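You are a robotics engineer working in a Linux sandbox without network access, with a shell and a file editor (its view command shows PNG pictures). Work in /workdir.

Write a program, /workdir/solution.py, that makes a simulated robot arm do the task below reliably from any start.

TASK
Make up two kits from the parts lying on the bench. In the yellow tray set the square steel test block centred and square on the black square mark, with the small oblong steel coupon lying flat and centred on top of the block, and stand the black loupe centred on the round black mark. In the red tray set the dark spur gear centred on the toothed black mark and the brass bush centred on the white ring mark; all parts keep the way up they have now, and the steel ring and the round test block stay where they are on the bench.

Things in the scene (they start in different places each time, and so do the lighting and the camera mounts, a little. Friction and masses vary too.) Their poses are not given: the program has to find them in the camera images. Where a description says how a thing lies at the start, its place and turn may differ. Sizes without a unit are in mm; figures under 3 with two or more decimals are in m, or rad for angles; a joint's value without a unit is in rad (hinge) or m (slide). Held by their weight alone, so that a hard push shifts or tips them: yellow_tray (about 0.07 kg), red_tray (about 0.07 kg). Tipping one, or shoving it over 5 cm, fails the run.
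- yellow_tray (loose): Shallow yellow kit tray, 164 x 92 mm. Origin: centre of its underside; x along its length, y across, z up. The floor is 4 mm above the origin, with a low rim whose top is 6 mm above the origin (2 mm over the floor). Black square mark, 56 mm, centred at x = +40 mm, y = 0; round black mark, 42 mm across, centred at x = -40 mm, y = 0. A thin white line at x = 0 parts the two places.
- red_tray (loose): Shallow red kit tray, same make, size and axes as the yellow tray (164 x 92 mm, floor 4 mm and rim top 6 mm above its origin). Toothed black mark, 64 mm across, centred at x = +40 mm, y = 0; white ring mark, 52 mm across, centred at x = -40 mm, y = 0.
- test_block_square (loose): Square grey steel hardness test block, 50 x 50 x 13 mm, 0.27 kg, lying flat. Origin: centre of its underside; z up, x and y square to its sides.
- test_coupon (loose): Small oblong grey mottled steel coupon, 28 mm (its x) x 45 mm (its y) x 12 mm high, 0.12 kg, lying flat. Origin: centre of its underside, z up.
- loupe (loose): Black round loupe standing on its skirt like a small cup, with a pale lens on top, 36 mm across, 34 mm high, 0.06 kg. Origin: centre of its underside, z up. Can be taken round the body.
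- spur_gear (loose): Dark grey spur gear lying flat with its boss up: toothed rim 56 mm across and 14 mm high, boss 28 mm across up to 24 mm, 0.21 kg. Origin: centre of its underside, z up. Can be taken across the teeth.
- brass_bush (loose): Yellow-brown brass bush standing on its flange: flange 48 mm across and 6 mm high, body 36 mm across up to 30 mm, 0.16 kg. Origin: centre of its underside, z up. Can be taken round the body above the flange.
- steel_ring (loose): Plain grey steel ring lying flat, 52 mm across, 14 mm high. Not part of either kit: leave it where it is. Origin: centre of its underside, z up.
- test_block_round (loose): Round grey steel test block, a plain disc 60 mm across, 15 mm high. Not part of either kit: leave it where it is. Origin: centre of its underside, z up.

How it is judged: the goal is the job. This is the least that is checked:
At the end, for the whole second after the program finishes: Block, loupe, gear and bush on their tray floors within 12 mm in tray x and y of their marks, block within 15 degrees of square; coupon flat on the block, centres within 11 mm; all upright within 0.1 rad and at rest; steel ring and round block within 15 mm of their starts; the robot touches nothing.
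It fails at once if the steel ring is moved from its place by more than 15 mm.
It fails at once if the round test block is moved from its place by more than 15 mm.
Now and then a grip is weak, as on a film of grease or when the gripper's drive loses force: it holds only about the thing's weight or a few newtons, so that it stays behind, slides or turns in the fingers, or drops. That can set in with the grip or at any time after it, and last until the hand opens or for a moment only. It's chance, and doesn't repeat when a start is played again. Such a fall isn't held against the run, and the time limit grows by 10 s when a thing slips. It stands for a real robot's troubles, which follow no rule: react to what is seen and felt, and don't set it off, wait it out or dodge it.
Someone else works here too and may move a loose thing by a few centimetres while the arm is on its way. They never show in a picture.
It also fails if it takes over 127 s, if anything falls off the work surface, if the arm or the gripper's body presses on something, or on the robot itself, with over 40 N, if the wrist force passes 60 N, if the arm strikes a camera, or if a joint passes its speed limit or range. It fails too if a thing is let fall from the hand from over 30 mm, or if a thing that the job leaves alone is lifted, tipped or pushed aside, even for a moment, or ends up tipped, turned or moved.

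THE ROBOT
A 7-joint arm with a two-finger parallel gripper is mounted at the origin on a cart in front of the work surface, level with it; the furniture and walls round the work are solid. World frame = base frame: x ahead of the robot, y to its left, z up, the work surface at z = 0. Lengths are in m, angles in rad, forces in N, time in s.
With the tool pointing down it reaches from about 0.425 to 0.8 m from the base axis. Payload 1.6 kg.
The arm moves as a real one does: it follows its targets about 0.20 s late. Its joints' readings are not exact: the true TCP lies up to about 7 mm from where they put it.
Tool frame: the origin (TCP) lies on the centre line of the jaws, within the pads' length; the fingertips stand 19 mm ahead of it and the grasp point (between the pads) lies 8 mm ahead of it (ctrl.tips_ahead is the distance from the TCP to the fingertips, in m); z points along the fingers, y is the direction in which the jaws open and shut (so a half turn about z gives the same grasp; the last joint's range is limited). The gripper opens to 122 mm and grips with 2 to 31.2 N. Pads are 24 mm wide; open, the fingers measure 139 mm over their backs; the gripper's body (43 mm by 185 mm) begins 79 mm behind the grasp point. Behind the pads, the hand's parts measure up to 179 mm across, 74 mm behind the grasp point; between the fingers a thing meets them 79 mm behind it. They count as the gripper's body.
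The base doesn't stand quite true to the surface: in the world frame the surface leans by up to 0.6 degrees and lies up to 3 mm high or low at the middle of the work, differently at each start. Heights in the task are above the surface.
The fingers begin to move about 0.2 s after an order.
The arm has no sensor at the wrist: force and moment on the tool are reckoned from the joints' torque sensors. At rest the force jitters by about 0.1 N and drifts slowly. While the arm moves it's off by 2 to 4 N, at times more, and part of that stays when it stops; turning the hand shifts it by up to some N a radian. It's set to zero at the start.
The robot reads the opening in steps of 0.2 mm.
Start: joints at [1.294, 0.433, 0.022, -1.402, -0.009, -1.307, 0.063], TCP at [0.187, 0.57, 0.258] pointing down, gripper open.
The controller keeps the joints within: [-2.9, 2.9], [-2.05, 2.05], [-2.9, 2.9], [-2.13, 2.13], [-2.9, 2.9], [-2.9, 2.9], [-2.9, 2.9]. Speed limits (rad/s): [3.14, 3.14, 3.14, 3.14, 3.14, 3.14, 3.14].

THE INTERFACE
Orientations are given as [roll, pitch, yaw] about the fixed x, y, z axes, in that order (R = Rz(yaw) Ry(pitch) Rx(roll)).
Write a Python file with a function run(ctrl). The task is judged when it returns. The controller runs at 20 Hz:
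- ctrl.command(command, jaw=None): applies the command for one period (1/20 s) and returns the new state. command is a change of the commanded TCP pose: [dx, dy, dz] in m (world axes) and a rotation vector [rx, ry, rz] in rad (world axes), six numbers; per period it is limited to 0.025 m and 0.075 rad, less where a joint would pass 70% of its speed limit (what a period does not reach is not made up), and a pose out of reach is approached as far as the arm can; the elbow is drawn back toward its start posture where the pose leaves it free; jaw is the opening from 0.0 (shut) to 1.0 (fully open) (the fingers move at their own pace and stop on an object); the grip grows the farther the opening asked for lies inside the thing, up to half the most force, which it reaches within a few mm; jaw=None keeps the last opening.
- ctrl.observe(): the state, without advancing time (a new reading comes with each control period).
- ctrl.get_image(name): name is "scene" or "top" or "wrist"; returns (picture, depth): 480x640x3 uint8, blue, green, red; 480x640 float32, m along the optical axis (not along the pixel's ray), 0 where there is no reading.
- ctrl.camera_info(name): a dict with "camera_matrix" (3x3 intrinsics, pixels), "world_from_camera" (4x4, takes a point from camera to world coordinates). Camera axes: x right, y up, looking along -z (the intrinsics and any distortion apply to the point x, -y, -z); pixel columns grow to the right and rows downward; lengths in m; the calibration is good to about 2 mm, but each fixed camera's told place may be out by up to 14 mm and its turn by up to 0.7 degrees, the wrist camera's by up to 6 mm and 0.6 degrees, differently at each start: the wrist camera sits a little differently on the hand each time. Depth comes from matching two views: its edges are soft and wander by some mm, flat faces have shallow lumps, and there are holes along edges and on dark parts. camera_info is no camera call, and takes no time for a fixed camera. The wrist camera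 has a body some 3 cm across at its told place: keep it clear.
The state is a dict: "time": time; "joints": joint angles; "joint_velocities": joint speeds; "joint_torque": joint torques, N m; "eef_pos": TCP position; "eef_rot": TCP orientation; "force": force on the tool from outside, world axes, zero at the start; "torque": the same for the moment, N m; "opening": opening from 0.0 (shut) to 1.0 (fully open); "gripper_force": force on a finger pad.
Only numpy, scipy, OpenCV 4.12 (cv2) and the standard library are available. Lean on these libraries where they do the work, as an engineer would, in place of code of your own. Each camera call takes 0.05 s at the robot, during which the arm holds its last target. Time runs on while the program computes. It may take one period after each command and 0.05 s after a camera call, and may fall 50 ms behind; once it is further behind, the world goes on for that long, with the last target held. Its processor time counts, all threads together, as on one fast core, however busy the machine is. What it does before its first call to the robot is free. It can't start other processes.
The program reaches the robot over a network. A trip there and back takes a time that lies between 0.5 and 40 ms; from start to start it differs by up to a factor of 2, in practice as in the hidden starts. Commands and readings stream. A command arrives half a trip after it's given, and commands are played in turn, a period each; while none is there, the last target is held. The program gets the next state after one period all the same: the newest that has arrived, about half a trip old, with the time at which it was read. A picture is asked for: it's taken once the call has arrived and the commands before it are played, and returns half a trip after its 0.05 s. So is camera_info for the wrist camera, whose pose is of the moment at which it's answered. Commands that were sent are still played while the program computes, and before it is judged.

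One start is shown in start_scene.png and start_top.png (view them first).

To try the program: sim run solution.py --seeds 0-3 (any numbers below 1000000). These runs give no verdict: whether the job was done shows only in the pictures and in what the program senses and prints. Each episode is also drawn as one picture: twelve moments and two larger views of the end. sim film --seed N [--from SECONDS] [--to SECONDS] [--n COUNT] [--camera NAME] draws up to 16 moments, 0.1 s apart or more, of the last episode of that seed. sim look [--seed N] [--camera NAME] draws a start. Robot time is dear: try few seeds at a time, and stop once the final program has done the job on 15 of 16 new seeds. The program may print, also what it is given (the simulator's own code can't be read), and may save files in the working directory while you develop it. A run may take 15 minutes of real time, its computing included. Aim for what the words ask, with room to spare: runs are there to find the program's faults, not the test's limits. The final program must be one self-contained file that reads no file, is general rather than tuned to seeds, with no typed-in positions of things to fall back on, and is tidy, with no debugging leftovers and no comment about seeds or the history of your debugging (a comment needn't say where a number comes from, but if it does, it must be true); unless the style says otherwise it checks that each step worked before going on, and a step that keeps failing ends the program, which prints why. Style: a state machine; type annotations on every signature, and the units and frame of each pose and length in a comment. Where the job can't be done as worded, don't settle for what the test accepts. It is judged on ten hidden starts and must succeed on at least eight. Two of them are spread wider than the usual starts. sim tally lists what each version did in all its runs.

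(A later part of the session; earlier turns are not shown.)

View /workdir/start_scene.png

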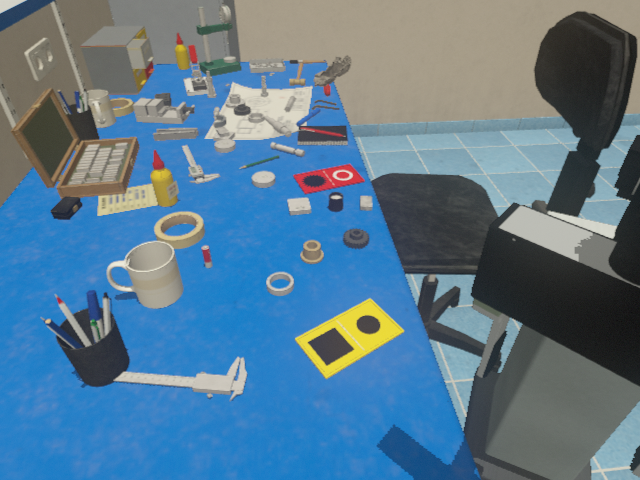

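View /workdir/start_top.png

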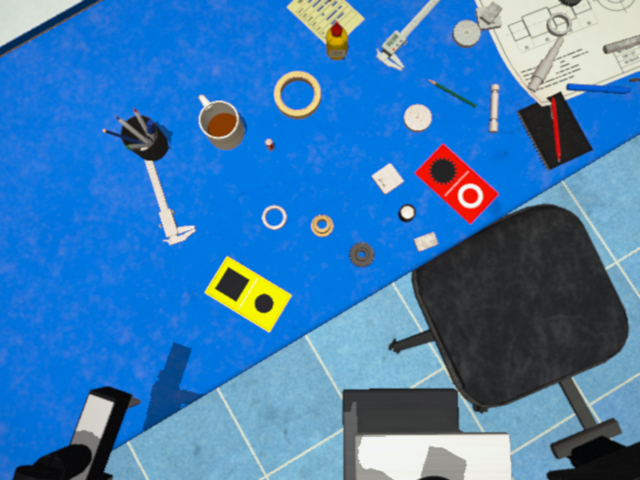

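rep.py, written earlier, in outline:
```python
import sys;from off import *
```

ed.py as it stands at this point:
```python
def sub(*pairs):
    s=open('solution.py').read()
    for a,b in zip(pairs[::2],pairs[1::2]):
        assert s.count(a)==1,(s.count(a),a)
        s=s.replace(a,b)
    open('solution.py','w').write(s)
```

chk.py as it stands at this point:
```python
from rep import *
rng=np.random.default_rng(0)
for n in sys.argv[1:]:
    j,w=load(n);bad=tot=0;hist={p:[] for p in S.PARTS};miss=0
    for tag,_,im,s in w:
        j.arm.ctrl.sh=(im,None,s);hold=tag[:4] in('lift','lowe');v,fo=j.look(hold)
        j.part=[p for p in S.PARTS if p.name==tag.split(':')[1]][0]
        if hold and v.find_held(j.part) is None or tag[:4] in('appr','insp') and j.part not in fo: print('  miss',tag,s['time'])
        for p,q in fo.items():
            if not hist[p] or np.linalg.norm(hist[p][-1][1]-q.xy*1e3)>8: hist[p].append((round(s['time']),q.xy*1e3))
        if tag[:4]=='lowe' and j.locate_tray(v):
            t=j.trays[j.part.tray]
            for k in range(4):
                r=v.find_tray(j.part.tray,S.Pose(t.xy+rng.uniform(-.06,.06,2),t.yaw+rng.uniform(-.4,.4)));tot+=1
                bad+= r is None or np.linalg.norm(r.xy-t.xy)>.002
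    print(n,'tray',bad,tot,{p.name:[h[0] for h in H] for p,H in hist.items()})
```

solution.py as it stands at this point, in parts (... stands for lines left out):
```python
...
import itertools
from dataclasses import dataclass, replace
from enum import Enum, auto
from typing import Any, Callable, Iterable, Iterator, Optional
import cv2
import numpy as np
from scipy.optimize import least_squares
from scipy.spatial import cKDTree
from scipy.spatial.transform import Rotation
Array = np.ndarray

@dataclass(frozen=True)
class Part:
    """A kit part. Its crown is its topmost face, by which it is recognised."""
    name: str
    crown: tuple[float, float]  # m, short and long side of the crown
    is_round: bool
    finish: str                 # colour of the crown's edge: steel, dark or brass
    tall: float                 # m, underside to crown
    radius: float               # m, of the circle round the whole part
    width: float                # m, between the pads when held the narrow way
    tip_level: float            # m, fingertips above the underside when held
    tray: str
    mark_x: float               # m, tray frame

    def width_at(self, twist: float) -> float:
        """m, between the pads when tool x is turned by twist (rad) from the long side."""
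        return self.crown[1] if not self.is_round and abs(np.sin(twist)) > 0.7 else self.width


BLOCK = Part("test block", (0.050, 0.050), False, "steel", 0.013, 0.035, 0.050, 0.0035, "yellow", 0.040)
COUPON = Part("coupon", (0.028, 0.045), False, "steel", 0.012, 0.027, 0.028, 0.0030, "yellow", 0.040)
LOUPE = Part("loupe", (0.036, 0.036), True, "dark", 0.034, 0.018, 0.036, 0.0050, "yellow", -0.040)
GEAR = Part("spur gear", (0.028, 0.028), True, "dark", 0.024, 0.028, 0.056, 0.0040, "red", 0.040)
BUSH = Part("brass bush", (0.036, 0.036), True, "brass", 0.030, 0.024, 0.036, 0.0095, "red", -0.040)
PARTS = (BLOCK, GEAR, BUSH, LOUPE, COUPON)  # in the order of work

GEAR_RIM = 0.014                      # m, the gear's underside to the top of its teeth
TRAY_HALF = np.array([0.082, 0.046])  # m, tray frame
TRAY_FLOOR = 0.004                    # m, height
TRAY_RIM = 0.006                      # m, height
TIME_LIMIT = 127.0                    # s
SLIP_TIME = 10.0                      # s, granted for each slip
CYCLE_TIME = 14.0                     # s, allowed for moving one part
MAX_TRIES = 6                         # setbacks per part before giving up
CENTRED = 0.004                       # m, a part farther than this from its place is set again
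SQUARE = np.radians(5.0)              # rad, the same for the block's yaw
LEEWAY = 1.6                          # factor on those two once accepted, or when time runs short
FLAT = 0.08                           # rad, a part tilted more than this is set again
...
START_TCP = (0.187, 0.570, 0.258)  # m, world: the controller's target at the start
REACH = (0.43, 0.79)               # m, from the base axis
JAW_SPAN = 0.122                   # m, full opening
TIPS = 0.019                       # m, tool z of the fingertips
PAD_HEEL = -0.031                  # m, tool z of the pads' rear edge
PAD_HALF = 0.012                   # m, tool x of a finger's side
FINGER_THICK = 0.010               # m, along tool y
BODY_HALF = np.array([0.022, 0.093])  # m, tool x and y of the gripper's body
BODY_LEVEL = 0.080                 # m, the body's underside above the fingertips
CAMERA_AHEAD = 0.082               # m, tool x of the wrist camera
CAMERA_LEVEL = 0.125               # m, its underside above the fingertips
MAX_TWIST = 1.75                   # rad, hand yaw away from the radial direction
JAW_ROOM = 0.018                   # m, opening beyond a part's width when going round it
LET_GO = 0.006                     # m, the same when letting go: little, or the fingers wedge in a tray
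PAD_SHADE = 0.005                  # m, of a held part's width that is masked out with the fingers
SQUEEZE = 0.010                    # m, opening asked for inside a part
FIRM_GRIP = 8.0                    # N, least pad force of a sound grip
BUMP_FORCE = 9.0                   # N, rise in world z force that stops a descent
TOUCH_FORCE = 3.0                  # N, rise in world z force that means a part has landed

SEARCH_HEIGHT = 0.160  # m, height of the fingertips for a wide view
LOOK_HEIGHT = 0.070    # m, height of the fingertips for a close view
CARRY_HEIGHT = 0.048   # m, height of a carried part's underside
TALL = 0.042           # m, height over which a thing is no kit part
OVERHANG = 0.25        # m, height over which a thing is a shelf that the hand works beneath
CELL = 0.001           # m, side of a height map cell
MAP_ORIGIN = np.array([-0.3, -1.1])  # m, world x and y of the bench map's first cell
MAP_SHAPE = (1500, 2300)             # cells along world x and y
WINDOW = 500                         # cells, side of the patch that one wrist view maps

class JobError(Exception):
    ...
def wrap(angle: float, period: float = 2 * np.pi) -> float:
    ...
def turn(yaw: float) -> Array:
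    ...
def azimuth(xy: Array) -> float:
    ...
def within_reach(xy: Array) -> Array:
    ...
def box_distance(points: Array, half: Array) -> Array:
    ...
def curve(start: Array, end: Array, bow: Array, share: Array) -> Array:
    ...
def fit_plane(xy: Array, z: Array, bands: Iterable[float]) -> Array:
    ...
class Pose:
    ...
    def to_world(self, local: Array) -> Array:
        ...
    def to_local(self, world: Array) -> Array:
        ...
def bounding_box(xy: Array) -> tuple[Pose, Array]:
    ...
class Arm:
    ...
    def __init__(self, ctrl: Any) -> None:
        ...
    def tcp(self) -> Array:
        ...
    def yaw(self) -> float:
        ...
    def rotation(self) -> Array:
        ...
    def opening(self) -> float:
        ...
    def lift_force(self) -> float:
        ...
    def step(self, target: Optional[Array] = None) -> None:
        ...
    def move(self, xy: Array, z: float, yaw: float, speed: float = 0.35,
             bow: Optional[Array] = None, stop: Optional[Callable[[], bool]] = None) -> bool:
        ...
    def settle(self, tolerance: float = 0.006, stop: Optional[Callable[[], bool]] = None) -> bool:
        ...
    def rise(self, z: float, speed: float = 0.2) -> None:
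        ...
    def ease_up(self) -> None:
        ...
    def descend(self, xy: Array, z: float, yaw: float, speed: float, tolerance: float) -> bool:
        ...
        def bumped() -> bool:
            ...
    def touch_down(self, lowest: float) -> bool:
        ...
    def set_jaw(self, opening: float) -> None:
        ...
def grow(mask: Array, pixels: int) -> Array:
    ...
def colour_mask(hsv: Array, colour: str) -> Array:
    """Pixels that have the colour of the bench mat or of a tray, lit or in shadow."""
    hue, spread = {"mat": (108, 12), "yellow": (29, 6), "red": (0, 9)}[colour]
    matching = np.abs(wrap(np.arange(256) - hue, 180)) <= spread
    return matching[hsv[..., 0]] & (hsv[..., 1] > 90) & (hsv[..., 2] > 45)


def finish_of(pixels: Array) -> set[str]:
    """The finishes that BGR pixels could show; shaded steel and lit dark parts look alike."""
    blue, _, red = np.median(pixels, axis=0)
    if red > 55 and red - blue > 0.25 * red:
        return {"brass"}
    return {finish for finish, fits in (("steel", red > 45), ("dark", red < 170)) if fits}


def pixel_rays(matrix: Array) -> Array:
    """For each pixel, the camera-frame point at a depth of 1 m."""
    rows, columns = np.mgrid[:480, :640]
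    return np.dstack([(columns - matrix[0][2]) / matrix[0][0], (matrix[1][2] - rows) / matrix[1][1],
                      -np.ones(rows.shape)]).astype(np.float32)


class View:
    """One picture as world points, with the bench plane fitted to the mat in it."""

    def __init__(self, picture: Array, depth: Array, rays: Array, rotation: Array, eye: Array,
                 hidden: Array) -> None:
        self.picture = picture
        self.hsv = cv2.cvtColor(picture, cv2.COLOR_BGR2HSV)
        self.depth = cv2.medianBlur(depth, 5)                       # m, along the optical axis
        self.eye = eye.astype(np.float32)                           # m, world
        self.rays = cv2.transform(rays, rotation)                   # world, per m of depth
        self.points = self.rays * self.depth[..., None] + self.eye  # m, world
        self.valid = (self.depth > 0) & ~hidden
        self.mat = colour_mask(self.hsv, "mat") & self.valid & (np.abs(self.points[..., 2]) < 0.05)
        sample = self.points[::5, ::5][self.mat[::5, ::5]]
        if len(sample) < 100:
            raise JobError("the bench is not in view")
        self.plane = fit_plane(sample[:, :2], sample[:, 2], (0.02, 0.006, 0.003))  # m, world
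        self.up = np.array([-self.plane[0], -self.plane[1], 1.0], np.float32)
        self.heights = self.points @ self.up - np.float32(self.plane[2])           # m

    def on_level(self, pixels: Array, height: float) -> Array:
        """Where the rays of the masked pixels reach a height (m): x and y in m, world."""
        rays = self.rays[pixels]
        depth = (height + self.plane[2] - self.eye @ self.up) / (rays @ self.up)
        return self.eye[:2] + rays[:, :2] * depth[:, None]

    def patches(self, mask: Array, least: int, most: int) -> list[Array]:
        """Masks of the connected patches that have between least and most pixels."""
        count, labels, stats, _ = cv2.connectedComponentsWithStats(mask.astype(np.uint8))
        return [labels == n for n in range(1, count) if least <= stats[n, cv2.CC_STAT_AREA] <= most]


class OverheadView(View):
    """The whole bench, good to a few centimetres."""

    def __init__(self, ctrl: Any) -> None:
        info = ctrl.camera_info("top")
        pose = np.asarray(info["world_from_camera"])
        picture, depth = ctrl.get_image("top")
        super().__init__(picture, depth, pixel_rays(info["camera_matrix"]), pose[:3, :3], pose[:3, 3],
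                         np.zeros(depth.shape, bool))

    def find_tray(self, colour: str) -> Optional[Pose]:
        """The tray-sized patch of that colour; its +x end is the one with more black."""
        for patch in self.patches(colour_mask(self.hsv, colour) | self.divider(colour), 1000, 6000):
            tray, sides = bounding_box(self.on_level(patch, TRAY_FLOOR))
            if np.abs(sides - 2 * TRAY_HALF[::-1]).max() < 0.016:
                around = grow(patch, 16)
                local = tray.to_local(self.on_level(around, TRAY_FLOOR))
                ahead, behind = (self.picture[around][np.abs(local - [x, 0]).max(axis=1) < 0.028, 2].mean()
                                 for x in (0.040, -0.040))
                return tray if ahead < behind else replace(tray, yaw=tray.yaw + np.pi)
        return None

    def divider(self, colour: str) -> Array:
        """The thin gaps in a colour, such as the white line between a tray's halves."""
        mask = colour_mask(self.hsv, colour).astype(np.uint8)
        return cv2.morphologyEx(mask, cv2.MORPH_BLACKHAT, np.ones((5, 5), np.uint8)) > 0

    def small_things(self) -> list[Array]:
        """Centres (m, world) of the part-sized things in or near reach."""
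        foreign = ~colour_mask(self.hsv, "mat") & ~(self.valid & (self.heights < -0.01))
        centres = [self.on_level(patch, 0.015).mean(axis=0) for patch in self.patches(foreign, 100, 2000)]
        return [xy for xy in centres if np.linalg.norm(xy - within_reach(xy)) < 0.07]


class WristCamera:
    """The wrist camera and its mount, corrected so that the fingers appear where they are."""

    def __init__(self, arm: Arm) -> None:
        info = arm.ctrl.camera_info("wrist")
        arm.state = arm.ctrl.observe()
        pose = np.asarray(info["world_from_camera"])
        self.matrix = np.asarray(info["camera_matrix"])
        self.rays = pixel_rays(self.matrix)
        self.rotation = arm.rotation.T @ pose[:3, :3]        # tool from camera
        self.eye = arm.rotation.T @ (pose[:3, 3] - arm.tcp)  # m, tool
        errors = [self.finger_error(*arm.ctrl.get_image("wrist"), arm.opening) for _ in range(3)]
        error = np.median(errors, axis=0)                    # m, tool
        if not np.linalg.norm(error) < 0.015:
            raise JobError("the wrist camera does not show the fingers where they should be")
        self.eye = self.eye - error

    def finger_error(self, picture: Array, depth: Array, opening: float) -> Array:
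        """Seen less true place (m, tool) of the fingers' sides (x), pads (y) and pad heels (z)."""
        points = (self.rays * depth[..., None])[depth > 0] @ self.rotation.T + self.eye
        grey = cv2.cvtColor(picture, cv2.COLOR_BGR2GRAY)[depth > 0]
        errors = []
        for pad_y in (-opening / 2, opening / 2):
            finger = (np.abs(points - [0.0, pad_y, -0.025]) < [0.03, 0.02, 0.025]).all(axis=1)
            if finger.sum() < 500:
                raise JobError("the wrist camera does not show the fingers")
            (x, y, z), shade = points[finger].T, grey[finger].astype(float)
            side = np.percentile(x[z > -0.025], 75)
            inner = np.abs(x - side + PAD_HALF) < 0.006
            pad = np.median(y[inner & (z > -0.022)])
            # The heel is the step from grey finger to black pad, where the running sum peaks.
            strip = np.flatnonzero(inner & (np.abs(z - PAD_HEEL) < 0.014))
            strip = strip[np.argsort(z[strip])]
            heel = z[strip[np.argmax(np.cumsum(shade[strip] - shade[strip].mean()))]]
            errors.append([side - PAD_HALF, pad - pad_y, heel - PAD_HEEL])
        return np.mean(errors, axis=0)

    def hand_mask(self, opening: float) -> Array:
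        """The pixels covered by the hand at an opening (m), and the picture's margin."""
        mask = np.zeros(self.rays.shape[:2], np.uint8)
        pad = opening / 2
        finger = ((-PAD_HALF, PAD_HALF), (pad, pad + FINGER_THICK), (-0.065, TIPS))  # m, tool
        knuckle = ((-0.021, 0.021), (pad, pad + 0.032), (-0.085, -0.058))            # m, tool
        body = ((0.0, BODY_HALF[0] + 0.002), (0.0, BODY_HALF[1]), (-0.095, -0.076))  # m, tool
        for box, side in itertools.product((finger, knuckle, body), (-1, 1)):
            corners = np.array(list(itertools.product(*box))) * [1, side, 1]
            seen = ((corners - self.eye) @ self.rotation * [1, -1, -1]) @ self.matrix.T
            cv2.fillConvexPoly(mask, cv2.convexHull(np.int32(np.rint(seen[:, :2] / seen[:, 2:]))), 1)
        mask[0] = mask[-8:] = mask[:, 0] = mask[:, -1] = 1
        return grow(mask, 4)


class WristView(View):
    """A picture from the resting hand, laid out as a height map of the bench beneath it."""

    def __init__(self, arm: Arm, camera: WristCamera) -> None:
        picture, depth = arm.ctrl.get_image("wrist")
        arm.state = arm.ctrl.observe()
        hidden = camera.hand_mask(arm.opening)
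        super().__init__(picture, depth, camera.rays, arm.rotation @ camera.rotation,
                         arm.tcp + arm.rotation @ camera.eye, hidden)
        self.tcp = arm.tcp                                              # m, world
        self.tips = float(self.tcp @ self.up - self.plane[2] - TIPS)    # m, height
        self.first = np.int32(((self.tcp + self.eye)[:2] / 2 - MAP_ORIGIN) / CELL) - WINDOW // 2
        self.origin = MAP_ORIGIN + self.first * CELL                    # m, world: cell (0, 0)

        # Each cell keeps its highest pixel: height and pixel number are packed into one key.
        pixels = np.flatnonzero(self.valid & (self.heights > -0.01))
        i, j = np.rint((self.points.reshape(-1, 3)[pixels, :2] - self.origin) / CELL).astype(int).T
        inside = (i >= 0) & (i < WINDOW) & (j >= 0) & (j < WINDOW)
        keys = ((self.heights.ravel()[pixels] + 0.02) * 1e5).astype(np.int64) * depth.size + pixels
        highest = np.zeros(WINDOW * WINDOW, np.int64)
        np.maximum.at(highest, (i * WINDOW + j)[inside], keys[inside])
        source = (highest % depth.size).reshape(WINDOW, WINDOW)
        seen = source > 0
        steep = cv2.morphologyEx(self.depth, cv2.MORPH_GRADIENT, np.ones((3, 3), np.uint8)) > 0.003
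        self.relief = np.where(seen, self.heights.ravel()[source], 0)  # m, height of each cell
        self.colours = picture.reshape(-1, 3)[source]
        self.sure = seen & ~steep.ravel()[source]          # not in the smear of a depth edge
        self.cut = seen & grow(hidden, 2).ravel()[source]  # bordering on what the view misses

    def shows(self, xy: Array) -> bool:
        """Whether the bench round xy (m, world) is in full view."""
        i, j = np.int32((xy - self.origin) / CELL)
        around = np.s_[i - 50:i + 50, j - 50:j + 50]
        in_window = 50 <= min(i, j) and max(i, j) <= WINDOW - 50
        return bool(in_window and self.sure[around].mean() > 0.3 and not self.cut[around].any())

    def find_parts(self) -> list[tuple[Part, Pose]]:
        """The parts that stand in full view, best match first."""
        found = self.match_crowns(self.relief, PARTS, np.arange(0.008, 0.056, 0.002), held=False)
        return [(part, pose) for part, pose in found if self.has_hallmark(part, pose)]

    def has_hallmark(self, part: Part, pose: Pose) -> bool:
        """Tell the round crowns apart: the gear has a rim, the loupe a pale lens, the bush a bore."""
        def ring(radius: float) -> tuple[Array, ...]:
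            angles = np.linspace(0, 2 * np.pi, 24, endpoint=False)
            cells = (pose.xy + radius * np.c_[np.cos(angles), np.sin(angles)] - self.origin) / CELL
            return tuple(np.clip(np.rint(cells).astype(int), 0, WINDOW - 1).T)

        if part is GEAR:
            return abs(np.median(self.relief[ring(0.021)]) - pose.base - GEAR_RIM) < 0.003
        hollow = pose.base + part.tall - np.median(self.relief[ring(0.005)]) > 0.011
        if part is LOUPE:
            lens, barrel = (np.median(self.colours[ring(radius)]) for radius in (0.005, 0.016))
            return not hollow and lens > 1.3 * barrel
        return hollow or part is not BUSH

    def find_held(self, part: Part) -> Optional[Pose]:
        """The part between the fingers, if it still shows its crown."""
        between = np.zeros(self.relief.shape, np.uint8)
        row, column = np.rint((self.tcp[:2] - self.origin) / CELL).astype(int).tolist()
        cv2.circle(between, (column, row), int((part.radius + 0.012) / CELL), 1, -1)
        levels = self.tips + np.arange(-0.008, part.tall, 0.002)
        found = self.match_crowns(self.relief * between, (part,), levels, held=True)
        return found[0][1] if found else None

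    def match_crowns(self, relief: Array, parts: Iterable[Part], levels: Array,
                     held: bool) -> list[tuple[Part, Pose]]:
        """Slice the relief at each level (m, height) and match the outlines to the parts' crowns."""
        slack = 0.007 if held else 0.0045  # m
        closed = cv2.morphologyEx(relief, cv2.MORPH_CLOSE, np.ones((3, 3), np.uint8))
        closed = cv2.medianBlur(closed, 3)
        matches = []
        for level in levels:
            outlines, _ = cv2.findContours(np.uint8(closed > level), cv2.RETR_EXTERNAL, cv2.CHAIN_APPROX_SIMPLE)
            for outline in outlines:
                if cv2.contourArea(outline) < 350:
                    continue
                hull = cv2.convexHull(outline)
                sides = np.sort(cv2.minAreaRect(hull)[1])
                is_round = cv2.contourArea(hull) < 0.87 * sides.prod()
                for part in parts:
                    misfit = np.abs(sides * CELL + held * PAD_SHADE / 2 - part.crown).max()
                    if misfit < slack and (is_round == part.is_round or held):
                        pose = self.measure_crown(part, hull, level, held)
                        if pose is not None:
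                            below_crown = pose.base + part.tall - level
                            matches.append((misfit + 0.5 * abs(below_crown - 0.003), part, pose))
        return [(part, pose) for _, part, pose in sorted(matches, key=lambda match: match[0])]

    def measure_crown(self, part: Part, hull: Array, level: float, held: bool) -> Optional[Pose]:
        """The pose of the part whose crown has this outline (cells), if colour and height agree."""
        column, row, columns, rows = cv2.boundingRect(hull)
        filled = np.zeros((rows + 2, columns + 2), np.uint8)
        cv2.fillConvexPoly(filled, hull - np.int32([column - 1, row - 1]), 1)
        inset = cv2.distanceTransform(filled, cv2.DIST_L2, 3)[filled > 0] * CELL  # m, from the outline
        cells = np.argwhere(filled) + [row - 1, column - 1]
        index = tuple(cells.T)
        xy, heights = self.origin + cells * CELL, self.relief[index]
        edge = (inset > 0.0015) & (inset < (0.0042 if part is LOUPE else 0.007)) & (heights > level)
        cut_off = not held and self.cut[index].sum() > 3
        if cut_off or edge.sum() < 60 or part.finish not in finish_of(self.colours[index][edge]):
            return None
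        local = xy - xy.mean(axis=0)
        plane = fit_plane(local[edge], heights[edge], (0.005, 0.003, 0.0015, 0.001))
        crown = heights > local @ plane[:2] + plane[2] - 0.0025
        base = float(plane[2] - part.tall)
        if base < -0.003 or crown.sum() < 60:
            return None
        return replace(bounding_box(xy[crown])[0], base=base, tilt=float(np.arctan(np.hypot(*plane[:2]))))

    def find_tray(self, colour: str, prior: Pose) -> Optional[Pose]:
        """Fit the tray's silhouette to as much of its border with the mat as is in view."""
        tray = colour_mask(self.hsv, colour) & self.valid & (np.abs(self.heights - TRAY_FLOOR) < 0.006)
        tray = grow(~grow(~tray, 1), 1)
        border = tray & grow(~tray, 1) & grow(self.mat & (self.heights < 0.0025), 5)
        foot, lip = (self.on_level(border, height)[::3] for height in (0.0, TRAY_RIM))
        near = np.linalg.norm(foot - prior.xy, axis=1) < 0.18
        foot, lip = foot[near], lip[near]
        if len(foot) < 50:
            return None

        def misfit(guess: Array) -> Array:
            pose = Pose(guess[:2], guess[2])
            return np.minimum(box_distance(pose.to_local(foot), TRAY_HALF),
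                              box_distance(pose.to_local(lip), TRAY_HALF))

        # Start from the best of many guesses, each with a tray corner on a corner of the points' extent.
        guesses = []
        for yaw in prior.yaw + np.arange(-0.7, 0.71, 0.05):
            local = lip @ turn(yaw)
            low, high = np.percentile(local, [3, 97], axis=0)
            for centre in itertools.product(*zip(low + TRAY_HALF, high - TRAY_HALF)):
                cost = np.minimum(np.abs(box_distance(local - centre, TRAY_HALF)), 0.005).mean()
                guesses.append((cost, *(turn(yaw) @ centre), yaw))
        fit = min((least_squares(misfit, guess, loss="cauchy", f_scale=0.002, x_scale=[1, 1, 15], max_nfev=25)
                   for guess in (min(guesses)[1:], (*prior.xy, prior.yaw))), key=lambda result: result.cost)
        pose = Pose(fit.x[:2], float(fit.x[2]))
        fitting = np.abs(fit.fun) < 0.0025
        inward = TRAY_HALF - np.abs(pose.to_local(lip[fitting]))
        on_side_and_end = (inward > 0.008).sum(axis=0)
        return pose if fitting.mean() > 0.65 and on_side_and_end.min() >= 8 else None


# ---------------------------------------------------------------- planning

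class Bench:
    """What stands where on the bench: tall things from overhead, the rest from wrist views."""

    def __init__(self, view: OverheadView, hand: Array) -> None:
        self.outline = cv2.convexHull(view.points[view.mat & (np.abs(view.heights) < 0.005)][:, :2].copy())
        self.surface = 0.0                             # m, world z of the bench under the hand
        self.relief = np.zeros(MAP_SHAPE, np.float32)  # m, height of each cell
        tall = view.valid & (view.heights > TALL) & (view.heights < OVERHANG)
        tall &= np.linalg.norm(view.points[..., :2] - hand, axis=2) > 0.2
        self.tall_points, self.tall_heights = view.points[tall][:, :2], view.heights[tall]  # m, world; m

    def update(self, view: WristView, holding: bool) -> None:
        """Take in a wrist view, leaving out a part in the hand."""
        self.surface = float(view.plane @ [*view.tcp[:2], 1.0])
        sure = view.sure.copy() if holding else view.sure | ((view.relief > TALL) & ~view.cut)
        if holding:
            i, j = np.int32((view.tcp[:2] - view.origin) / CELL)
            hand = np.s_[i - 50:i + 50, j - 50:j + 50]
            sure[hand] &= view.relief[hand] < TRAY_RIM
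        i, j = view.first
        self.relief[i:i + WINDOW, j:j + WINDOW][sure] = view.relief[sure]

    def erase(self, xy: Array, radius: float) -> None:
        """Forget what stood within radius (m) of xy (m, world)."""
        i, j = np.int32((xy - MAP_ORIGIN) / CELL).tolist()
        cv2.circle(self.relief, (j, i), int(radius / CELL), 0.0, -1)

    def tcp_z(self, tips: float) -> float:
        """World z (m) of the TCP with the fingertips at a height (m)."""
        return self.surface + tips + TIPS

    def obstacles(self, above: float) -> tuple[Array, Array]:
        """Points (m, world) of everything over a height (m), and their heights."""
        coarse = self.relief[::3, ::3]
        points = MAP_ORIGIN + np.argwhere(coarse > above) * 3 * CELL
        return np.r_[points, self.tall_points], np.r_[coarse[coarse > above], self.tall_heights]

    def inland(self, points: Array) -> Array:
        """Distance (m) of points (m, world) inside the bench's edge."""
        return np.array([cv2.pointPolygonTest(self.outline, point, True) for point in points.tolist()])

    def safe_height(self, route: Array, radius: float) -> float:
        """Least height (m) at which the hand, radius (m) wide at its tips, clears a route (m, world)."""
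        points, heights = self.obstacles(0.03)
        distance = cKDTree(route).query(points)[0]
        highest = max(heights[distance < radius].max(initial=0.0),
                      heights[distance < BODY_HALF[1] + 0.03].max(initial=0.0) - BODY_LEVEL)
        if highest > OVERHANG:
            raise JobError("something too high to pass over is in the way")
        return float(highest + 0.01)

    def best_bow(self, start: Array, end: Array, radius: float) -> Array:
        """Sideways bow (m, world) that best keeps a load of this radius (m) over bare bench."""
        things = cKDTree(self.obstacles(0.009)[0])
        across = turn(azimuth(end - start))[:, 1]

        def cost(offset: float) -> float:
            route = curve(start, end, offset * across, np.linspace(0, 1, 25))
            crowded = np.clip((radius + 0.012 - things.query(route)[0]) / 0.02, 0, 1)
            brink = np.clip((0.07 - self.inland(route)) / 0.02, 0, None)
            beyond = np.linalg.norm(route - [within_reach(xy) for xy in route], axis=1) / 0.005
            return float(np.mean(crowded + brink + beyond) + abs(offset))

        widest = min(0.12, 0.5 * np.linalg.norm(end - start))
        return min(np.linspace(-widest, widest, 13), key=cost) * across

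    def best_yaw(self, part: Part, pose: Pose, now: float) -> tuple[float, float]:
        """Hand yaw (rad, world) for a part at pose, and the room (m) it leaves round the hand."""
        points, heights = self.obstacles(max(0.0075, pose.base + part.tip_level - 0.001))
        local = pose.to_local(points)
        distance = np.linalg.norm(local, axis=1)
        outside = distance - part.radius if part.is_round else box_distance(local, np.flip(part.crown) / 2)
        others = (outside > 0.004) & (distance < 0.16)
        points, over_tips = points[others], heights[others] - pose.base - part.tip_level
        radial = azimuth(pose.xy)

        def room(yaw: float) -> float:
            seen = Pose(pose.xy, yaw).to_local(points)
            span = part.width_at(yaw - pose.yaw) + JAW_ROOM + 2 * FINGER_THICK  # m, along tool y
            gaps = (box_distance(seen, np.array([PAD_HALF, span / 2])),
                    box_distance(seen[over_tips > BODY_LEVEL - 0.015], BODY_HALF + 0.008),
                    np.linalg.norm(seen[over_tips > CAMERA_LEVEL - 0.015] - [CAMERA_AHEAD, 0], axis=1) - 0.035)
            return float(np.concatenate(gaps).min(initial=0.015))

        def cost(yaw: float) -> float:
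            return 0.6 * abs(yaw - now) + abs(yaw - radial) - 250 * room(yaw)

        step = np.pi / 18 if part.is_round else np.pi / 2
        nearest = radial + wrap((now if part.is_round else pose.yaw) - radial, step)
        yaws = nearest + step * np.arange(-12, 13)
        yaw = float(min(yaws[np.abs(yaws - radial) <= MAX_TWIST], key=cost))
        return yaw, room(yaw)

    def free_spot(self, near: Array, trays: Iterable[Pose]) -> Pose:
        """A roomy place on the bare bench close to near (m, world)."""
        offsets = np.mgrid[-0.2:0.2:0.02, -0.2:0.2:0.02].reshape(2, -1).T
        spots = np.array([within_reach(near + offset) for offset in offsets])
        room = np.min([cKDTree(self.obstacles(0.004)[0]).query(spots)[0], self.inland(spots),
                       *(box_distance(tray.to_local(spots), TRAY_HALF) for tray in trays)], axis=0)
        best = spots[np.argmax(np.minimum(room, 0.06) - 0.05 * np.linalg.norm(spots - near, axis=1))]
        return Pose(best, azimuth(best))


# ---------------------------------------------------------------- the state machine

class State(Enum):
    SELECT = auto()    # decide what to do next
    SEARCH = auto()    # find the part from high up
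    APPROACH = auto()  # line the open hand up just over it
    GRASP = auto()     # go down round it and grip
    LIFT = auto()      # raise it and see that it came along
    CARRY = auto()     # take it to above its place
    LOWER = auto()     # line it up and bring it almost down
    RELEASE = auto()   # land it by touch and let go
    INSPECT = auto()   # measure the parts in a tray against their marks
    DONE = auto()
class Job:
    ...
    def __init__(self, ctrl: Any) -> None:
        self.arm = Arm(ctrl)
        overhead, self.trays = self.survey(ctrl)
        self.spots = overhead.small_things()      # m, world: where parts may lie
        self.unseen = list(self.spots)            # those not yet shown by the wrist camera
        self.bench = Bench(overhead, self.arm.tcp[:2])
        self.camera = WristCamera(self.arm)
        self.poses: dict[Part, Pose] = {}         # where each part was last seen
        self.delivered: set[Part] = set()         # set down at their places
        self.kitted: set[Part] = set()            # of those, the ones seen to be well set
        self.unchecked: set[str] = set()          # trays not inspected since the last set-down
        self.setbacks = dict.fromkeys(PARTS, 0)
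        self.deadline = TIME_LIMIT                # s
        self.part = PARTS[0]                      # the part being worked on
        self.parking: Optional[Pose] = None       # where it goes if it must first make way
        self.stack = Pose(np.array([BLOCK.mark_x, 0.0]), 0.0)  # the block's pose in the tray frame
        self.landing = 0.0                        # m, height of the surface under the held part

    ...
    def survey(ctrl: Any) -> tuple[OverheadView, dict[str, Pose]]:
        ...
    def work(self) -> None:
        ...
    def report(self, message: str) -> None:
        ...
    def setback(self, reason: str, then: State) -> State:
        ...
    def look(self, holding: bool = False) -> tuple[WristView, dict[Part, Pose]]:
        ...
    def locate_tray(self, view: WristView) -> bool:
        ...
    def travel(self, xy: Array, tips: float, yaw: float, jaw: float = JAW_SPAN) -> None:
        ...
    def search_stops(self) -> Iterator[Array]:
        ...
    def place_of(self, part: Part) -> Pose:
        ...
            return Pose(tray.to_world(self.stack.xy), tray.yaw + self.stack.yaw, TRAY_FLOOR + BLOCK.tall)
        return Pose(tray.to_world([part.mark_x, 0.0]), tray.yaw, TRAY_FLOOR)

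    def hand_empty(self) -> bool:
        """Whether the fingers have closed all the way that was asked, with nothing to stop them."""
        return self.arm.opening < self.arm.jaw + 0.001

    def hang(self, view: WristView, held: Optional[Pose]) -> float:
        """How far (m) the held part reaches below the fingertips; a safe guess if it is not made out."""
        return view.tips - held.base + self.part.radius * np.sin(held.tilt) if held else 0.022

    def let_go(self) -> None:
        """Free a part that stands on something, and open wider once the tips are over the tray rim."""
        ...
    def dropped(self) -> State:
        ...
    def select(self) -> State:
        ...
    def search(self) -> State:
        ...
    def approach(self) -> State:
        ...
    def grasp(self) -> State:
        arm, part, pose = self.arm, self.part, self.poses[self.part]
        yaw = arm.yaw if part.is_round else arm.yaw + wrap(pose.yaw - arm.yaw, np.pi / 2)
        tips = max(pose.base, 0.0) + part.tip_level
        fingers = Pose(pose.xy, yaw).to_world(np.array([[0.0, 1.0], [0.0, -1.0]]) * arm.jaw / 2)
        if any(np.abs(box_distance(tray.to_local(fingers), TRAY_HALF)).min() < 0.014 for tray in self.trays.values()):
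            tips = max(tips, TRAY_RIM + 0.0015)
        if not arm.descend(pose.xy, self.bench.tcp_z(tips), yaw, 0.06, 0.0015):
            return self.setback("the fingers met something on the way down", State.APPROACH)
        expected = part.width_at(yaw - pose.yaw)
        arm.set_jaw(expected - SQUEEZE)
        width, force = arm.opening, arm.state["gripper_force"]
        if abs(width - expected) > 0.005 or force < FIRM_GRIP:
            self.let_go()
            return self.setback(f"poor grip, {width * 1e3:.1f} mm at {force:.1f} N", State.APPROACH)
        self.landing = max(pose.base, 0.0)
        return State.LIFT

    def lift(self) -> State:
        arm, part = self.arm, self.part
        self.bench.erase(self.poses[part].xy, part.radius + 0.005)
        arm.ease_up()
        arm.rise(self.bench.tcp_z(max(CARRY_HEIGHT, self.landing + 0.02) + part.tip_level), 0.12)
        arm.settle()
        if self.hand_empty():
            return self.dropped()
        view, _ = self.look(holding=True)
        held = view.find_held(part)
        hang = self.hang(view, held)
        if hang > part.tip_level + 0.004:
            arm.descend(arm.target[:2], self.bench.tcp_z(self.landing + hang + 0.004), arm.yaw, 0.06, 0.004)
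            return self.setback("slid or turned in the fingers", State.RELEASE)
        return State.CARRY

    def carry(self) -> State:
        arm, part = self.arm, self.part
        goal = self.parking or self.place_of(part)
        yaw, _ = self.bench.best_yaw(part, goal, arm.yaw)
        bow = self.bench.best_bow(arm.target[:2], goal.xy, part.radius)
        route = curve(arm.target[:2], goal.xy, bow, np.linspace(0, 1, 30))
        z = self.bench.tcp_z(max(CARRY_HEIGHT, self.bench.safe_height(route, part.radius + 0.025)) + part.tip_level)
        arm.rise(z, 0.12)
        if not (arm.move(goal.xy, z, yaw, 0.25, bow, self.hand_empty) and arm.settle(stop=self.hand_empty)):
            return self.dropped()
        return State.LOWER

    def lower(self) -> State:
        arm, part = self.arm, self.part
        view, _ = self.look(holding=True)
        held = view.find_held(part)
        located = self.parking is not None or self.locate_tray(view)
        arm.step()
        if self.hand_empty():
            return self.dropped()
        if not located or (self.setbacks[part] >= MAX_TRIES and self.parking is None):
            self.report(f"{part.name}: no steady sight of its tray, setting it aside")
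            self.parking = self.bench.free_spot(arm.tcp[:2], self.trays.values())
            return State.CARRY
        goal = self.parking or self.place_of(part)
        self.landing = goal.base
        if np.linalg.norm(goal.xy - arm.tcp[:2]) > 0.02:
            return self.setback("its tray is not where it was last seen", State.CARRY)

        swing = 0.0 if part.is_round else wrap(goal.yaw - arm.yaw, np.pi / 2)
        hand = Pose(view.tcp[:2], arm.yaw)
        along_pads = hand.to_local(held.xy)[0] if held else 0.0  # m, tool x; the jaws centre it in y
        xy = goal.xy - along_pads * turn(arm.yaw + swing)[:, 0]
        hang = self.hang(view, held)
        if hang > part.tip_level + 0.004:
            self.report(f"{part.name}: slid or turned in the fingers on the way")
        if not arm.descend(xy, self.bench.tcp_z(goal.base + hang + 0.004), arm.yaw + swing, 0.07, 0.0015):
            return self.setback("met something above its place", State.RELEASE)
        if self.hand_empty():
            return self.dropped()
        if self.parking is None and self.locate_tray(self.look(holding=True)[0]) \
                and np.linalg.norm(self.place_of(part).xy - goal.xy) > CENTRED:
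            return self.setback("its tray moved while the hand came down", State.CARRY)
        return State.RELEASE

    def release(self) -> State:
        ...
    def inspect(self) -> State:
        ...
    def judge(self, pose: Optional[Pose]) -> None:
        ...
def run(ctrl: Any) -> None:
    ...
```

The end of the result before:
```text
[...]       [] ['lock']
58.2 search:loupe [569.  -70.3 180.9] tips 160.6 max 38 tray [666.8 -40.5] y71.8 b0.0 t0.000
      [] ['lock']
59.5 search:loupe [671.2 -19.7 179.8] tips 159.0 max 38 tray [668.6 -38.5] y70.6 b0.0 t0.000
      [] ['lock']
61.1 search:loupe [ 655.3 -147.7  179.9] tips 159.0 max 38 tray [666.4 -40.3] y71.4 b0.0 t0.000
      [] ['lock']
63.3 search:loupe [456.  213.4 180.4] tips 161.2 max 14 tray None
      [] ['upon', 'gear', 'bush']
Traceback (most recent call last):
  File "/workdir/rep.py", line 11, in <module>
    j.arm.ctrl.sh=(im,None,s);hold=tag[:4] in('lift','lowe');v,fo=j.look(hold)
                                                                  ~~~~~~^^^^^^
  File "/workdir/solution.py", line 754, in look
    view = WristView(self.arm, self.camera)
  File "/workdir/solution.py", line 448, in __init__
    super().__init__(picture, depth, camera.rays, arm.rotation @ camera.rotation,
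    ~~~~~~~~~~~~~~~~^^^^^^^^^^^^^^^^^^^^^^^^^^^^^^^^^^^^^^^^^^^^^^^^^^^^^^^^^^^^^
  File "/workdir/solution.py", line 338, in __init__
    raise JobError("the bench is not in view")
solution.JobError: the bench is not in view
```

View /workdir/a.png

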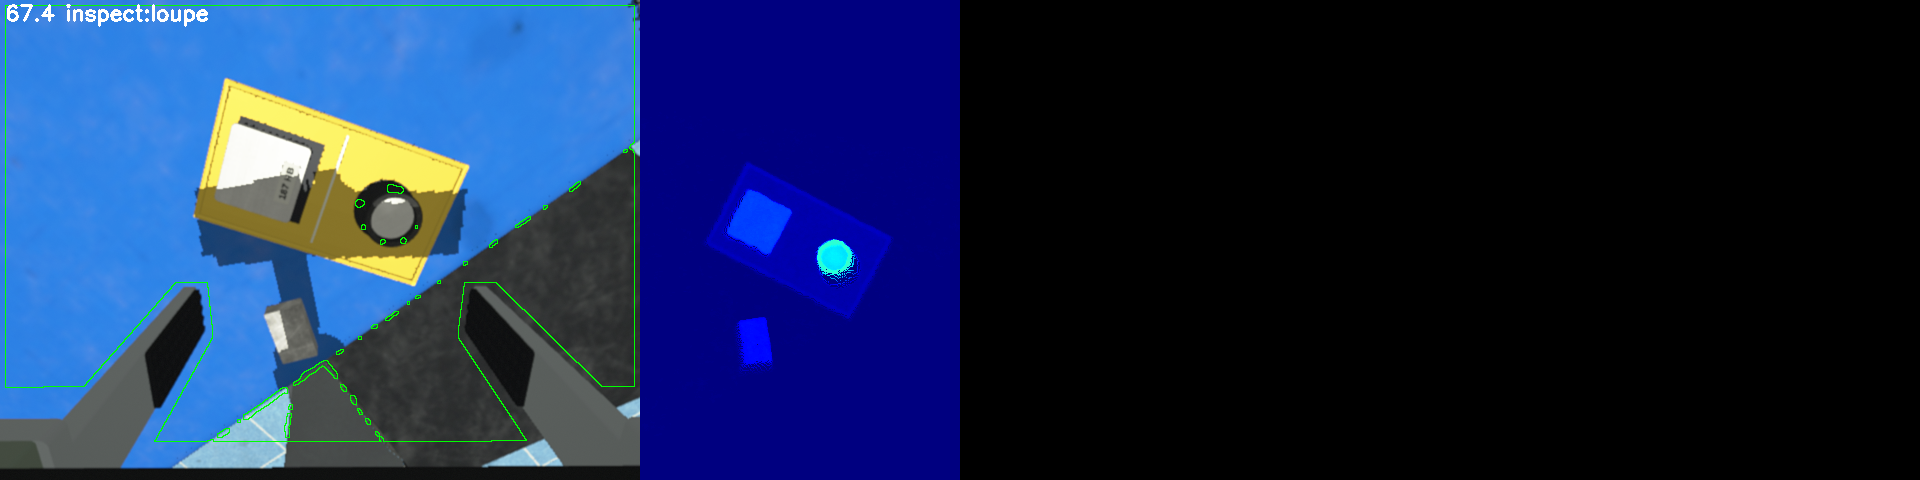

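```bash
cd /workdir; python3 rep.py 34918 49 56.5 >/dev/null; python3 - <<'E'
from rep import *
j,w=load(34918);print(np.array(j.spots)*1e3)
for tag,_,im,s in w:
    if 52<s['time']<57:
        j.arm.ctrl.sh=(im,None,s);v,fo=j.look()
        print([(p.name,f(q)) for p,q in v.match_crowns(v.relief,[S.LOUPE,S.BUSH],np.arange(.008,.056,.002),False)][:3])
        i,k=np.int32((np.array([.656,-.079])-v.origin)*1e3);print(v.colours[i,k-20:k+1:2].tolist())
print(w[-1][3]['eef_pos']*1e3)
E
```

View /workdir/a.png

```text
[[ 840.1 -141.3]
 [ 719.7  106.7]
 [ 664.5  181.5]
 [ 575.  -289.2]
 [ 585.4  109.9]
 [ 575.    29.1]
 [ 568.3 -108.9]
 [ 560.   213.5]
 [ 553.1  312.6]
 [ 469.4  219.6]
 [ 342.1 -384.2]
 [ 270.7 -294.9]]
[('brass bush', '[656.5 -80.5] y90.0 b7.6 t0.009'), ('brass bush', '[656.5 -80. ] y90.0 b7.5 t0.012'), ('brass bush', '[656.5 -80.5] y90.0 b7.6 t0.011')]
[[83, 178, 213], [65, 112, 134], [60, 78, 96], [82, 99, 113], [134, 150, 160], [132, 149, 159], [133, 149, 160], [132, 149, 160], [130, 148, 159], [132, 151, 161], [132, 150, 161]]
[('brass bush', '[657.5 -80.5] y0.0 b6.9 t0.019'), ('brass bush', '[657.  -80.5] y90.0 b7.0 t0.018'), ('brass bush', '[657.5 -80.5] y0.0 b6.9 t0.021')]
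[[224, 126, 44], [224, 126, 44], [85, 105, 119], [203, 224, 229], [242, 250, 251], [243, 250, 252], [244, 250, 252], [246, 251, 253], [249, 253, 254], [249, 253, 254], [247, 252, 253]]
[('brass bush', '[656. -81.] y45.0 b7.6 t0.014'), ('brass bush', '[656. -81.] y45.0 b7.6 t0.020'), ('brass bush', '[656. -81.] y45.0 b7.6 t0.019')]
[[66, 84, 98], [60, 81, 98], [64, 86, 102], [244, 251, 253], [244, 250, 252], [245, 251, 252], [245, 251, 252], [243, 250, 251], [244, 251, 252], [243, 250, 251], [240, 248, 250]]
[ 297.2 -314.7  177.2]
```

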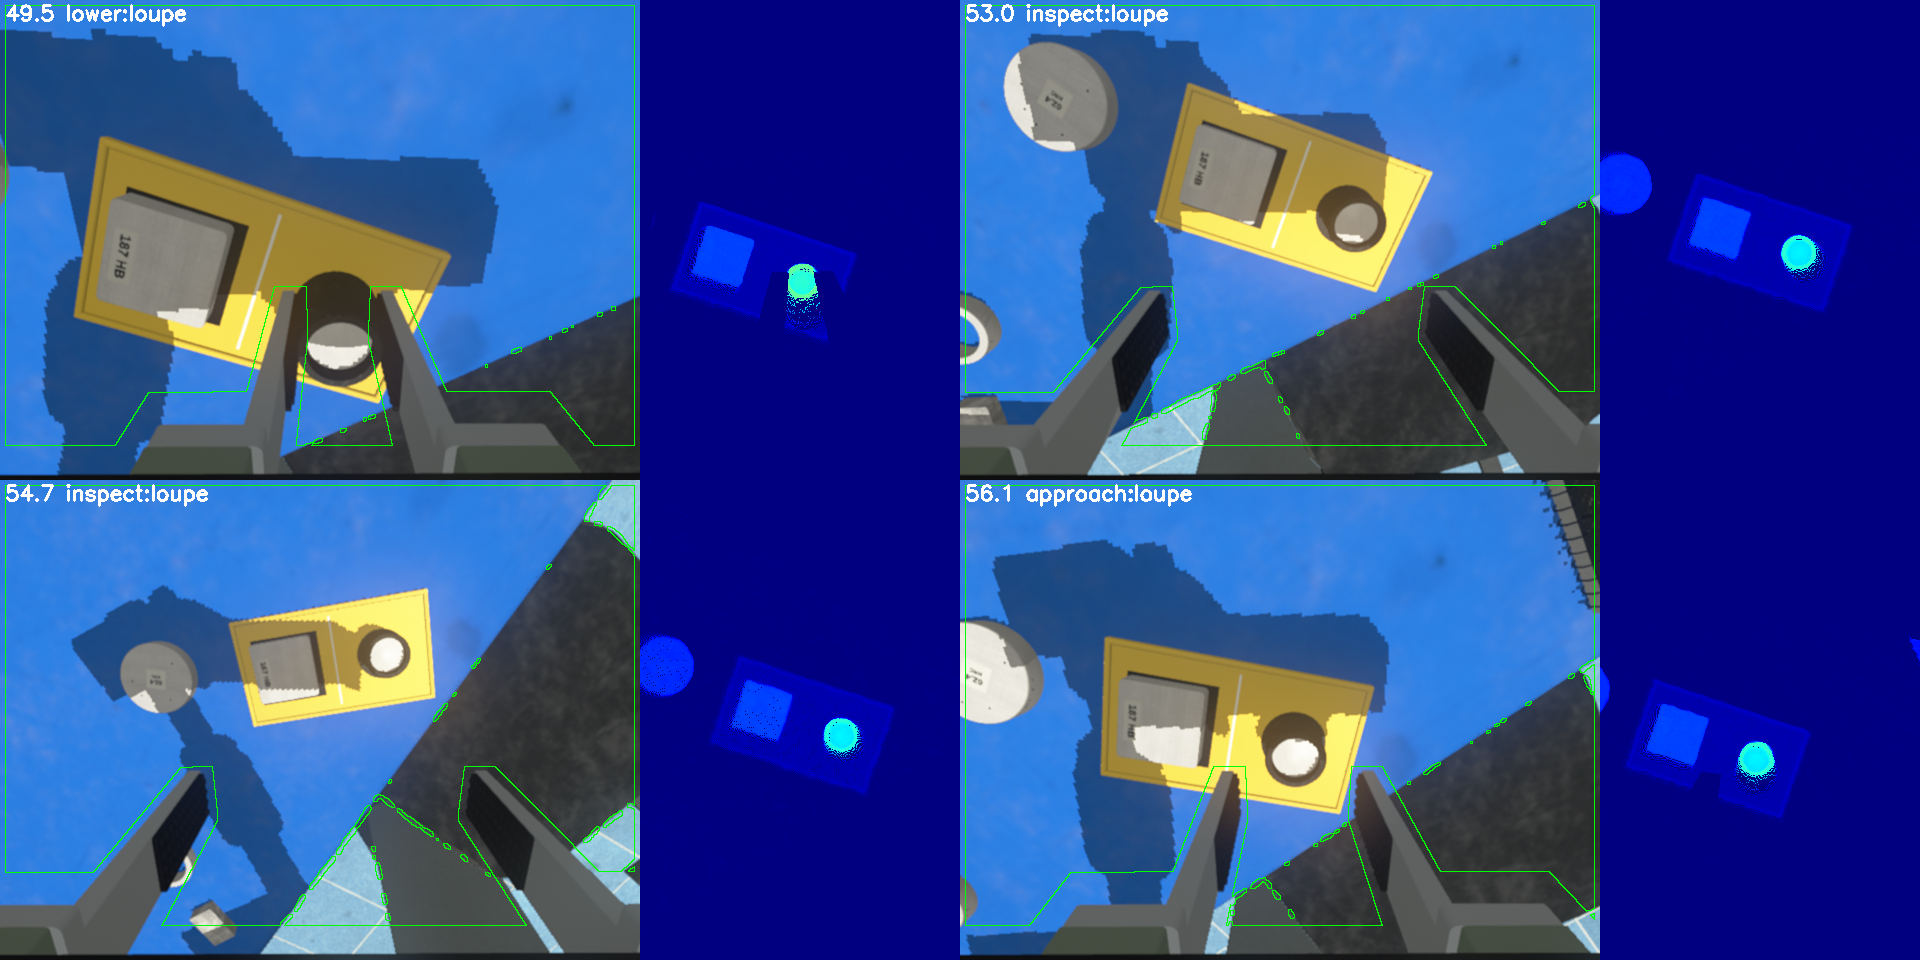

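```bash
cd /workdir; python3 - <<'E'
from ed import sub
s=open('solution.py').read()
def between(a,b): i=s.index(a); return s[i:s.index(b,i)]
sub(between('def finish_of','def pixel_rays'),'',
between('    finish: str','    tall: float'),'',
'False, "steel", 0.013','False, 0.013','False, "steel", 0.012','False, 0.012','"dark", 0.034','0.034','"dark", 0.024','0.024','"brass", 0.030','0.030',
' or part.finish not in finish_of(self.colours[index][edge])','',
'if colour and height agree','if that is flat and high enough',
'''        crown = heights > local @ plane[:2] + plane[2] - 0.0025
''','''        proud = heights - local @ plane[:2] - plane[2]  # m, above the crown's plane
        crown = proud > -0.0025
''',
'if base < -0.003 or crown.sum() < 60:','if base < -0.003 or np.mean(np.abs(proud[edge]) < 0.0012) < 0.4:',
'"mat": (108, 12)','"mat": (110, 16)','hsv[..., 1] > 90','hsv[..., 1] > 75',
'lens > 1.3 * barrel','lens > 1.15 * barrel',
between('        self.spots = overhead','        self.camera = '),'''        self.bench = Bench(overhead, self.arm.tcp[:2])
        things = overhead.small_things()
        self.spots = things[self.bench.inland(things) > 0]  # m, world: where parts may lie
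        self.unseen = list(self.spots)            # those not yet shown by the wrist camera
''',
'def small_things(self) -> list[Array]:','def small_things(self) -> Array:',
'return [xy for xy in centres if np.linalg.norm(xy - within_reach(xy)) < 0.07]','return np.reshape([xy for xy in centres if np.linalg.norm(xy - within_reach(xy)) < 0.07], (-1, 2))',
'FIRM_GRIP = 8.0 ','FIRM_GRIP = 11.0',
'''    def safe_height(''','''    def is_bare(self, xy: Array, radius: float) -> bool:
        """Whether there is bench, and nothing on it, within radius (m) of xy (m, world)."""
        (i, j), reach = np.int32((xy - MAP_ORIGIN) / CELL), int(radius / CELL)
        raised = self.relief[i - reach:i + reach, j - reach:j + reach] > 0.003
        return bool(raised.mean() < 0.01 and self.inland(xy[None])[0] > radius + 0.02)

    def safe_height(''',
between('    def lift(self)','    def carry('),'''    def lift(self) -> State:
        arm, part = self.arm, self.part
        self.bench.erase(self.poses[part].xy, part.radius + 0.005)
        arm.ease_up()
        z = self.bench.tcp_z(max(CARRY_HEIGHT, self.landing + 0.02) + part.tip_level)
        if self.grip_weak() or not (arm.move(arm.target[:2], z, arm.yaw, 0.12, stop=self.grip_weak)
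                                    and arm.settle(stop=self.grip_weak)):
            return State.RESCUE
        view, _ = self.look(holding=True)
        return State.RESCUE if self.hang(view, view.find_held(part)) > part.tip_level + SLID else State.CARRY

    def rescue(self) -> State:
        arm = self.arm
        arm.settle()
        if self.hand_empty():
            return self.dropped()
        view, _ = self.look(holding=True)
        z = self.bench.tcp_z(self.landing + self.hang(view, view.find_held(self.part)) + HOVER)
        if z < arm.target[2]:
            arm.descend(arm.target[:2], z, arm.yaw, 0.07, 0.006)
        return self.setback("not held firmly, setting it down for a new grip", State.RELEASE)

''',
'''        if not (arm.move(goal.xy, z, yaw, 0.25, bow, self.hand_empty) and arm.settle(stop=self.hand_empty)):
            return self.dropped()
        return State.LOWER
''','''
        def must_land() -> bool:
            return self.hand_empty() or (self.grip_weak() and self.bench.is_bare(arm.target[:2], part.radius + 0.015))

        if not arm.move(goal.xy, z, yaw, 0.25, bow, must_land):
            self.landing = 0.0
            return State.RESCUE
        return State.LOWER if arm.settle(stop=self.hand_empty) else self.dropped()
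''',
'''    def hang(self''','''    def grip_weak(self) -> bool:
        return self.arm.state["gripper_force"] < FIRM_GRIP

    def hang(self''',
'or force < FIRM_GRIP:','or self.grip_weak():',
'''        if hang > part.tip_level + 0.004:
            self.report''','''        if hang > part.tip_level + SLID:
            self.report''',
'goal.base + hang + 0.004','goal.base + hang + HOVER',
'FIRM_GRIP = ','SLID = 0.004                       # m, a part that sinks more than this in the fingers has slid\nFIRM_GRIP = ',
'TALL = 0.042','HOVER = 0.004          # m, gap under a part from which it is landed by touch\nTALL = 0.042',
'''    LOWER = auto()''','''    RESCUE = auto()    # bring it straight down when the grip fails
    LOWER = auto()''')
E
sed -i 's/for tag,_,im,s in w:/for tag,_,im,s in w[:-1 if n=="34918" else None]:/' chk.py
python3 chk.py 37921 34814 34820 & python3 chk.py 38817 36226 34918 & python3 chk.py 37013 38757 35699; wait
python3 - <<'E'
import pickle,glob,itertools
for g in glob.glob('data/r*.pkl'):
    log,_,_=pickle.load(open(g,'rb'))
    print(g,[(k,round(m,1)) for k,v in itertools.groupby(log,lambda l:l[0]) if k[:4] in('lift','carr','lowe') and (m:=min(l[3]['gripper_force'] for l in v))<15])
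E
```

```text
37013 tray 0 48 {'test block': [4, 18], 'spur gear': [5, 31], 'brass bush': [4, 43], 'loupe': [52, 67], 'coupon': [4, 91]}
38757 tray 0 40 {'test block': [4, 16], 'spur gear': [4, 30], 'brass bush': [4, 41], 'loupe': [4, 53], 'coupon': [4, 67]}
35699 tray 0 40 {'test block': [5, 17], 'spur gear': [3, 36], 'brass bush': [3, 48], 'loupe': [53, 65], 'coupon': [3, 75]}
38817 tray 0 16 {'test block': [5, 25], 'spur gear': [3, 38], 'brass bush': [3, 49], 'loupe': [3, 62], 'coupon': [5, 75]}
36226 tray 0 40 {'test block': [3, 17], 'spur gear': [3, 31], 'brass bush': [33, 47], 'loupe': [3, 60], 'coupon': [3, 74]}
34918 tray 0 32 {'test block': [4, 15], 'spur gear': [4, 29], 'brass bush': [29, 40], 'loupe': [4, 53], 'coupon': [63]}
37921 tray 0 40 {'test block': [3, 15], 'spur gear': [3, 28], 'brass bush': [3, 41], 'loupe': [43, 55], 'coupon': [5, 69]}
34814 tray 0 40 {'test block': [5, 19], 'spur gear': [3, 31], 'brass bush': [31, 43], 'loupe': [3, 62], 'coupon': [32, 75]}
34820 tray 0 40 {'test block': [3, 15], 'spur gear': [3, 28], 'brass bush': [17, 40], 'loupe': [3, 52], 'coupon': [5, 64]}
data/r34814.pkl [('lift:loupe', 0.0)]
data/r37921.pkl []
data/r34820.pkl []
data/r34918.pkl []
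data/r38817.pkl [('lift:test block', 0.0)]
data/r35699.pkl [('lift:spur gear', 0.0)]
data/r36226.pkl []
data/r37013.pkl []
data/r38757.pkl [('lift:coupon', 12.3)]
```

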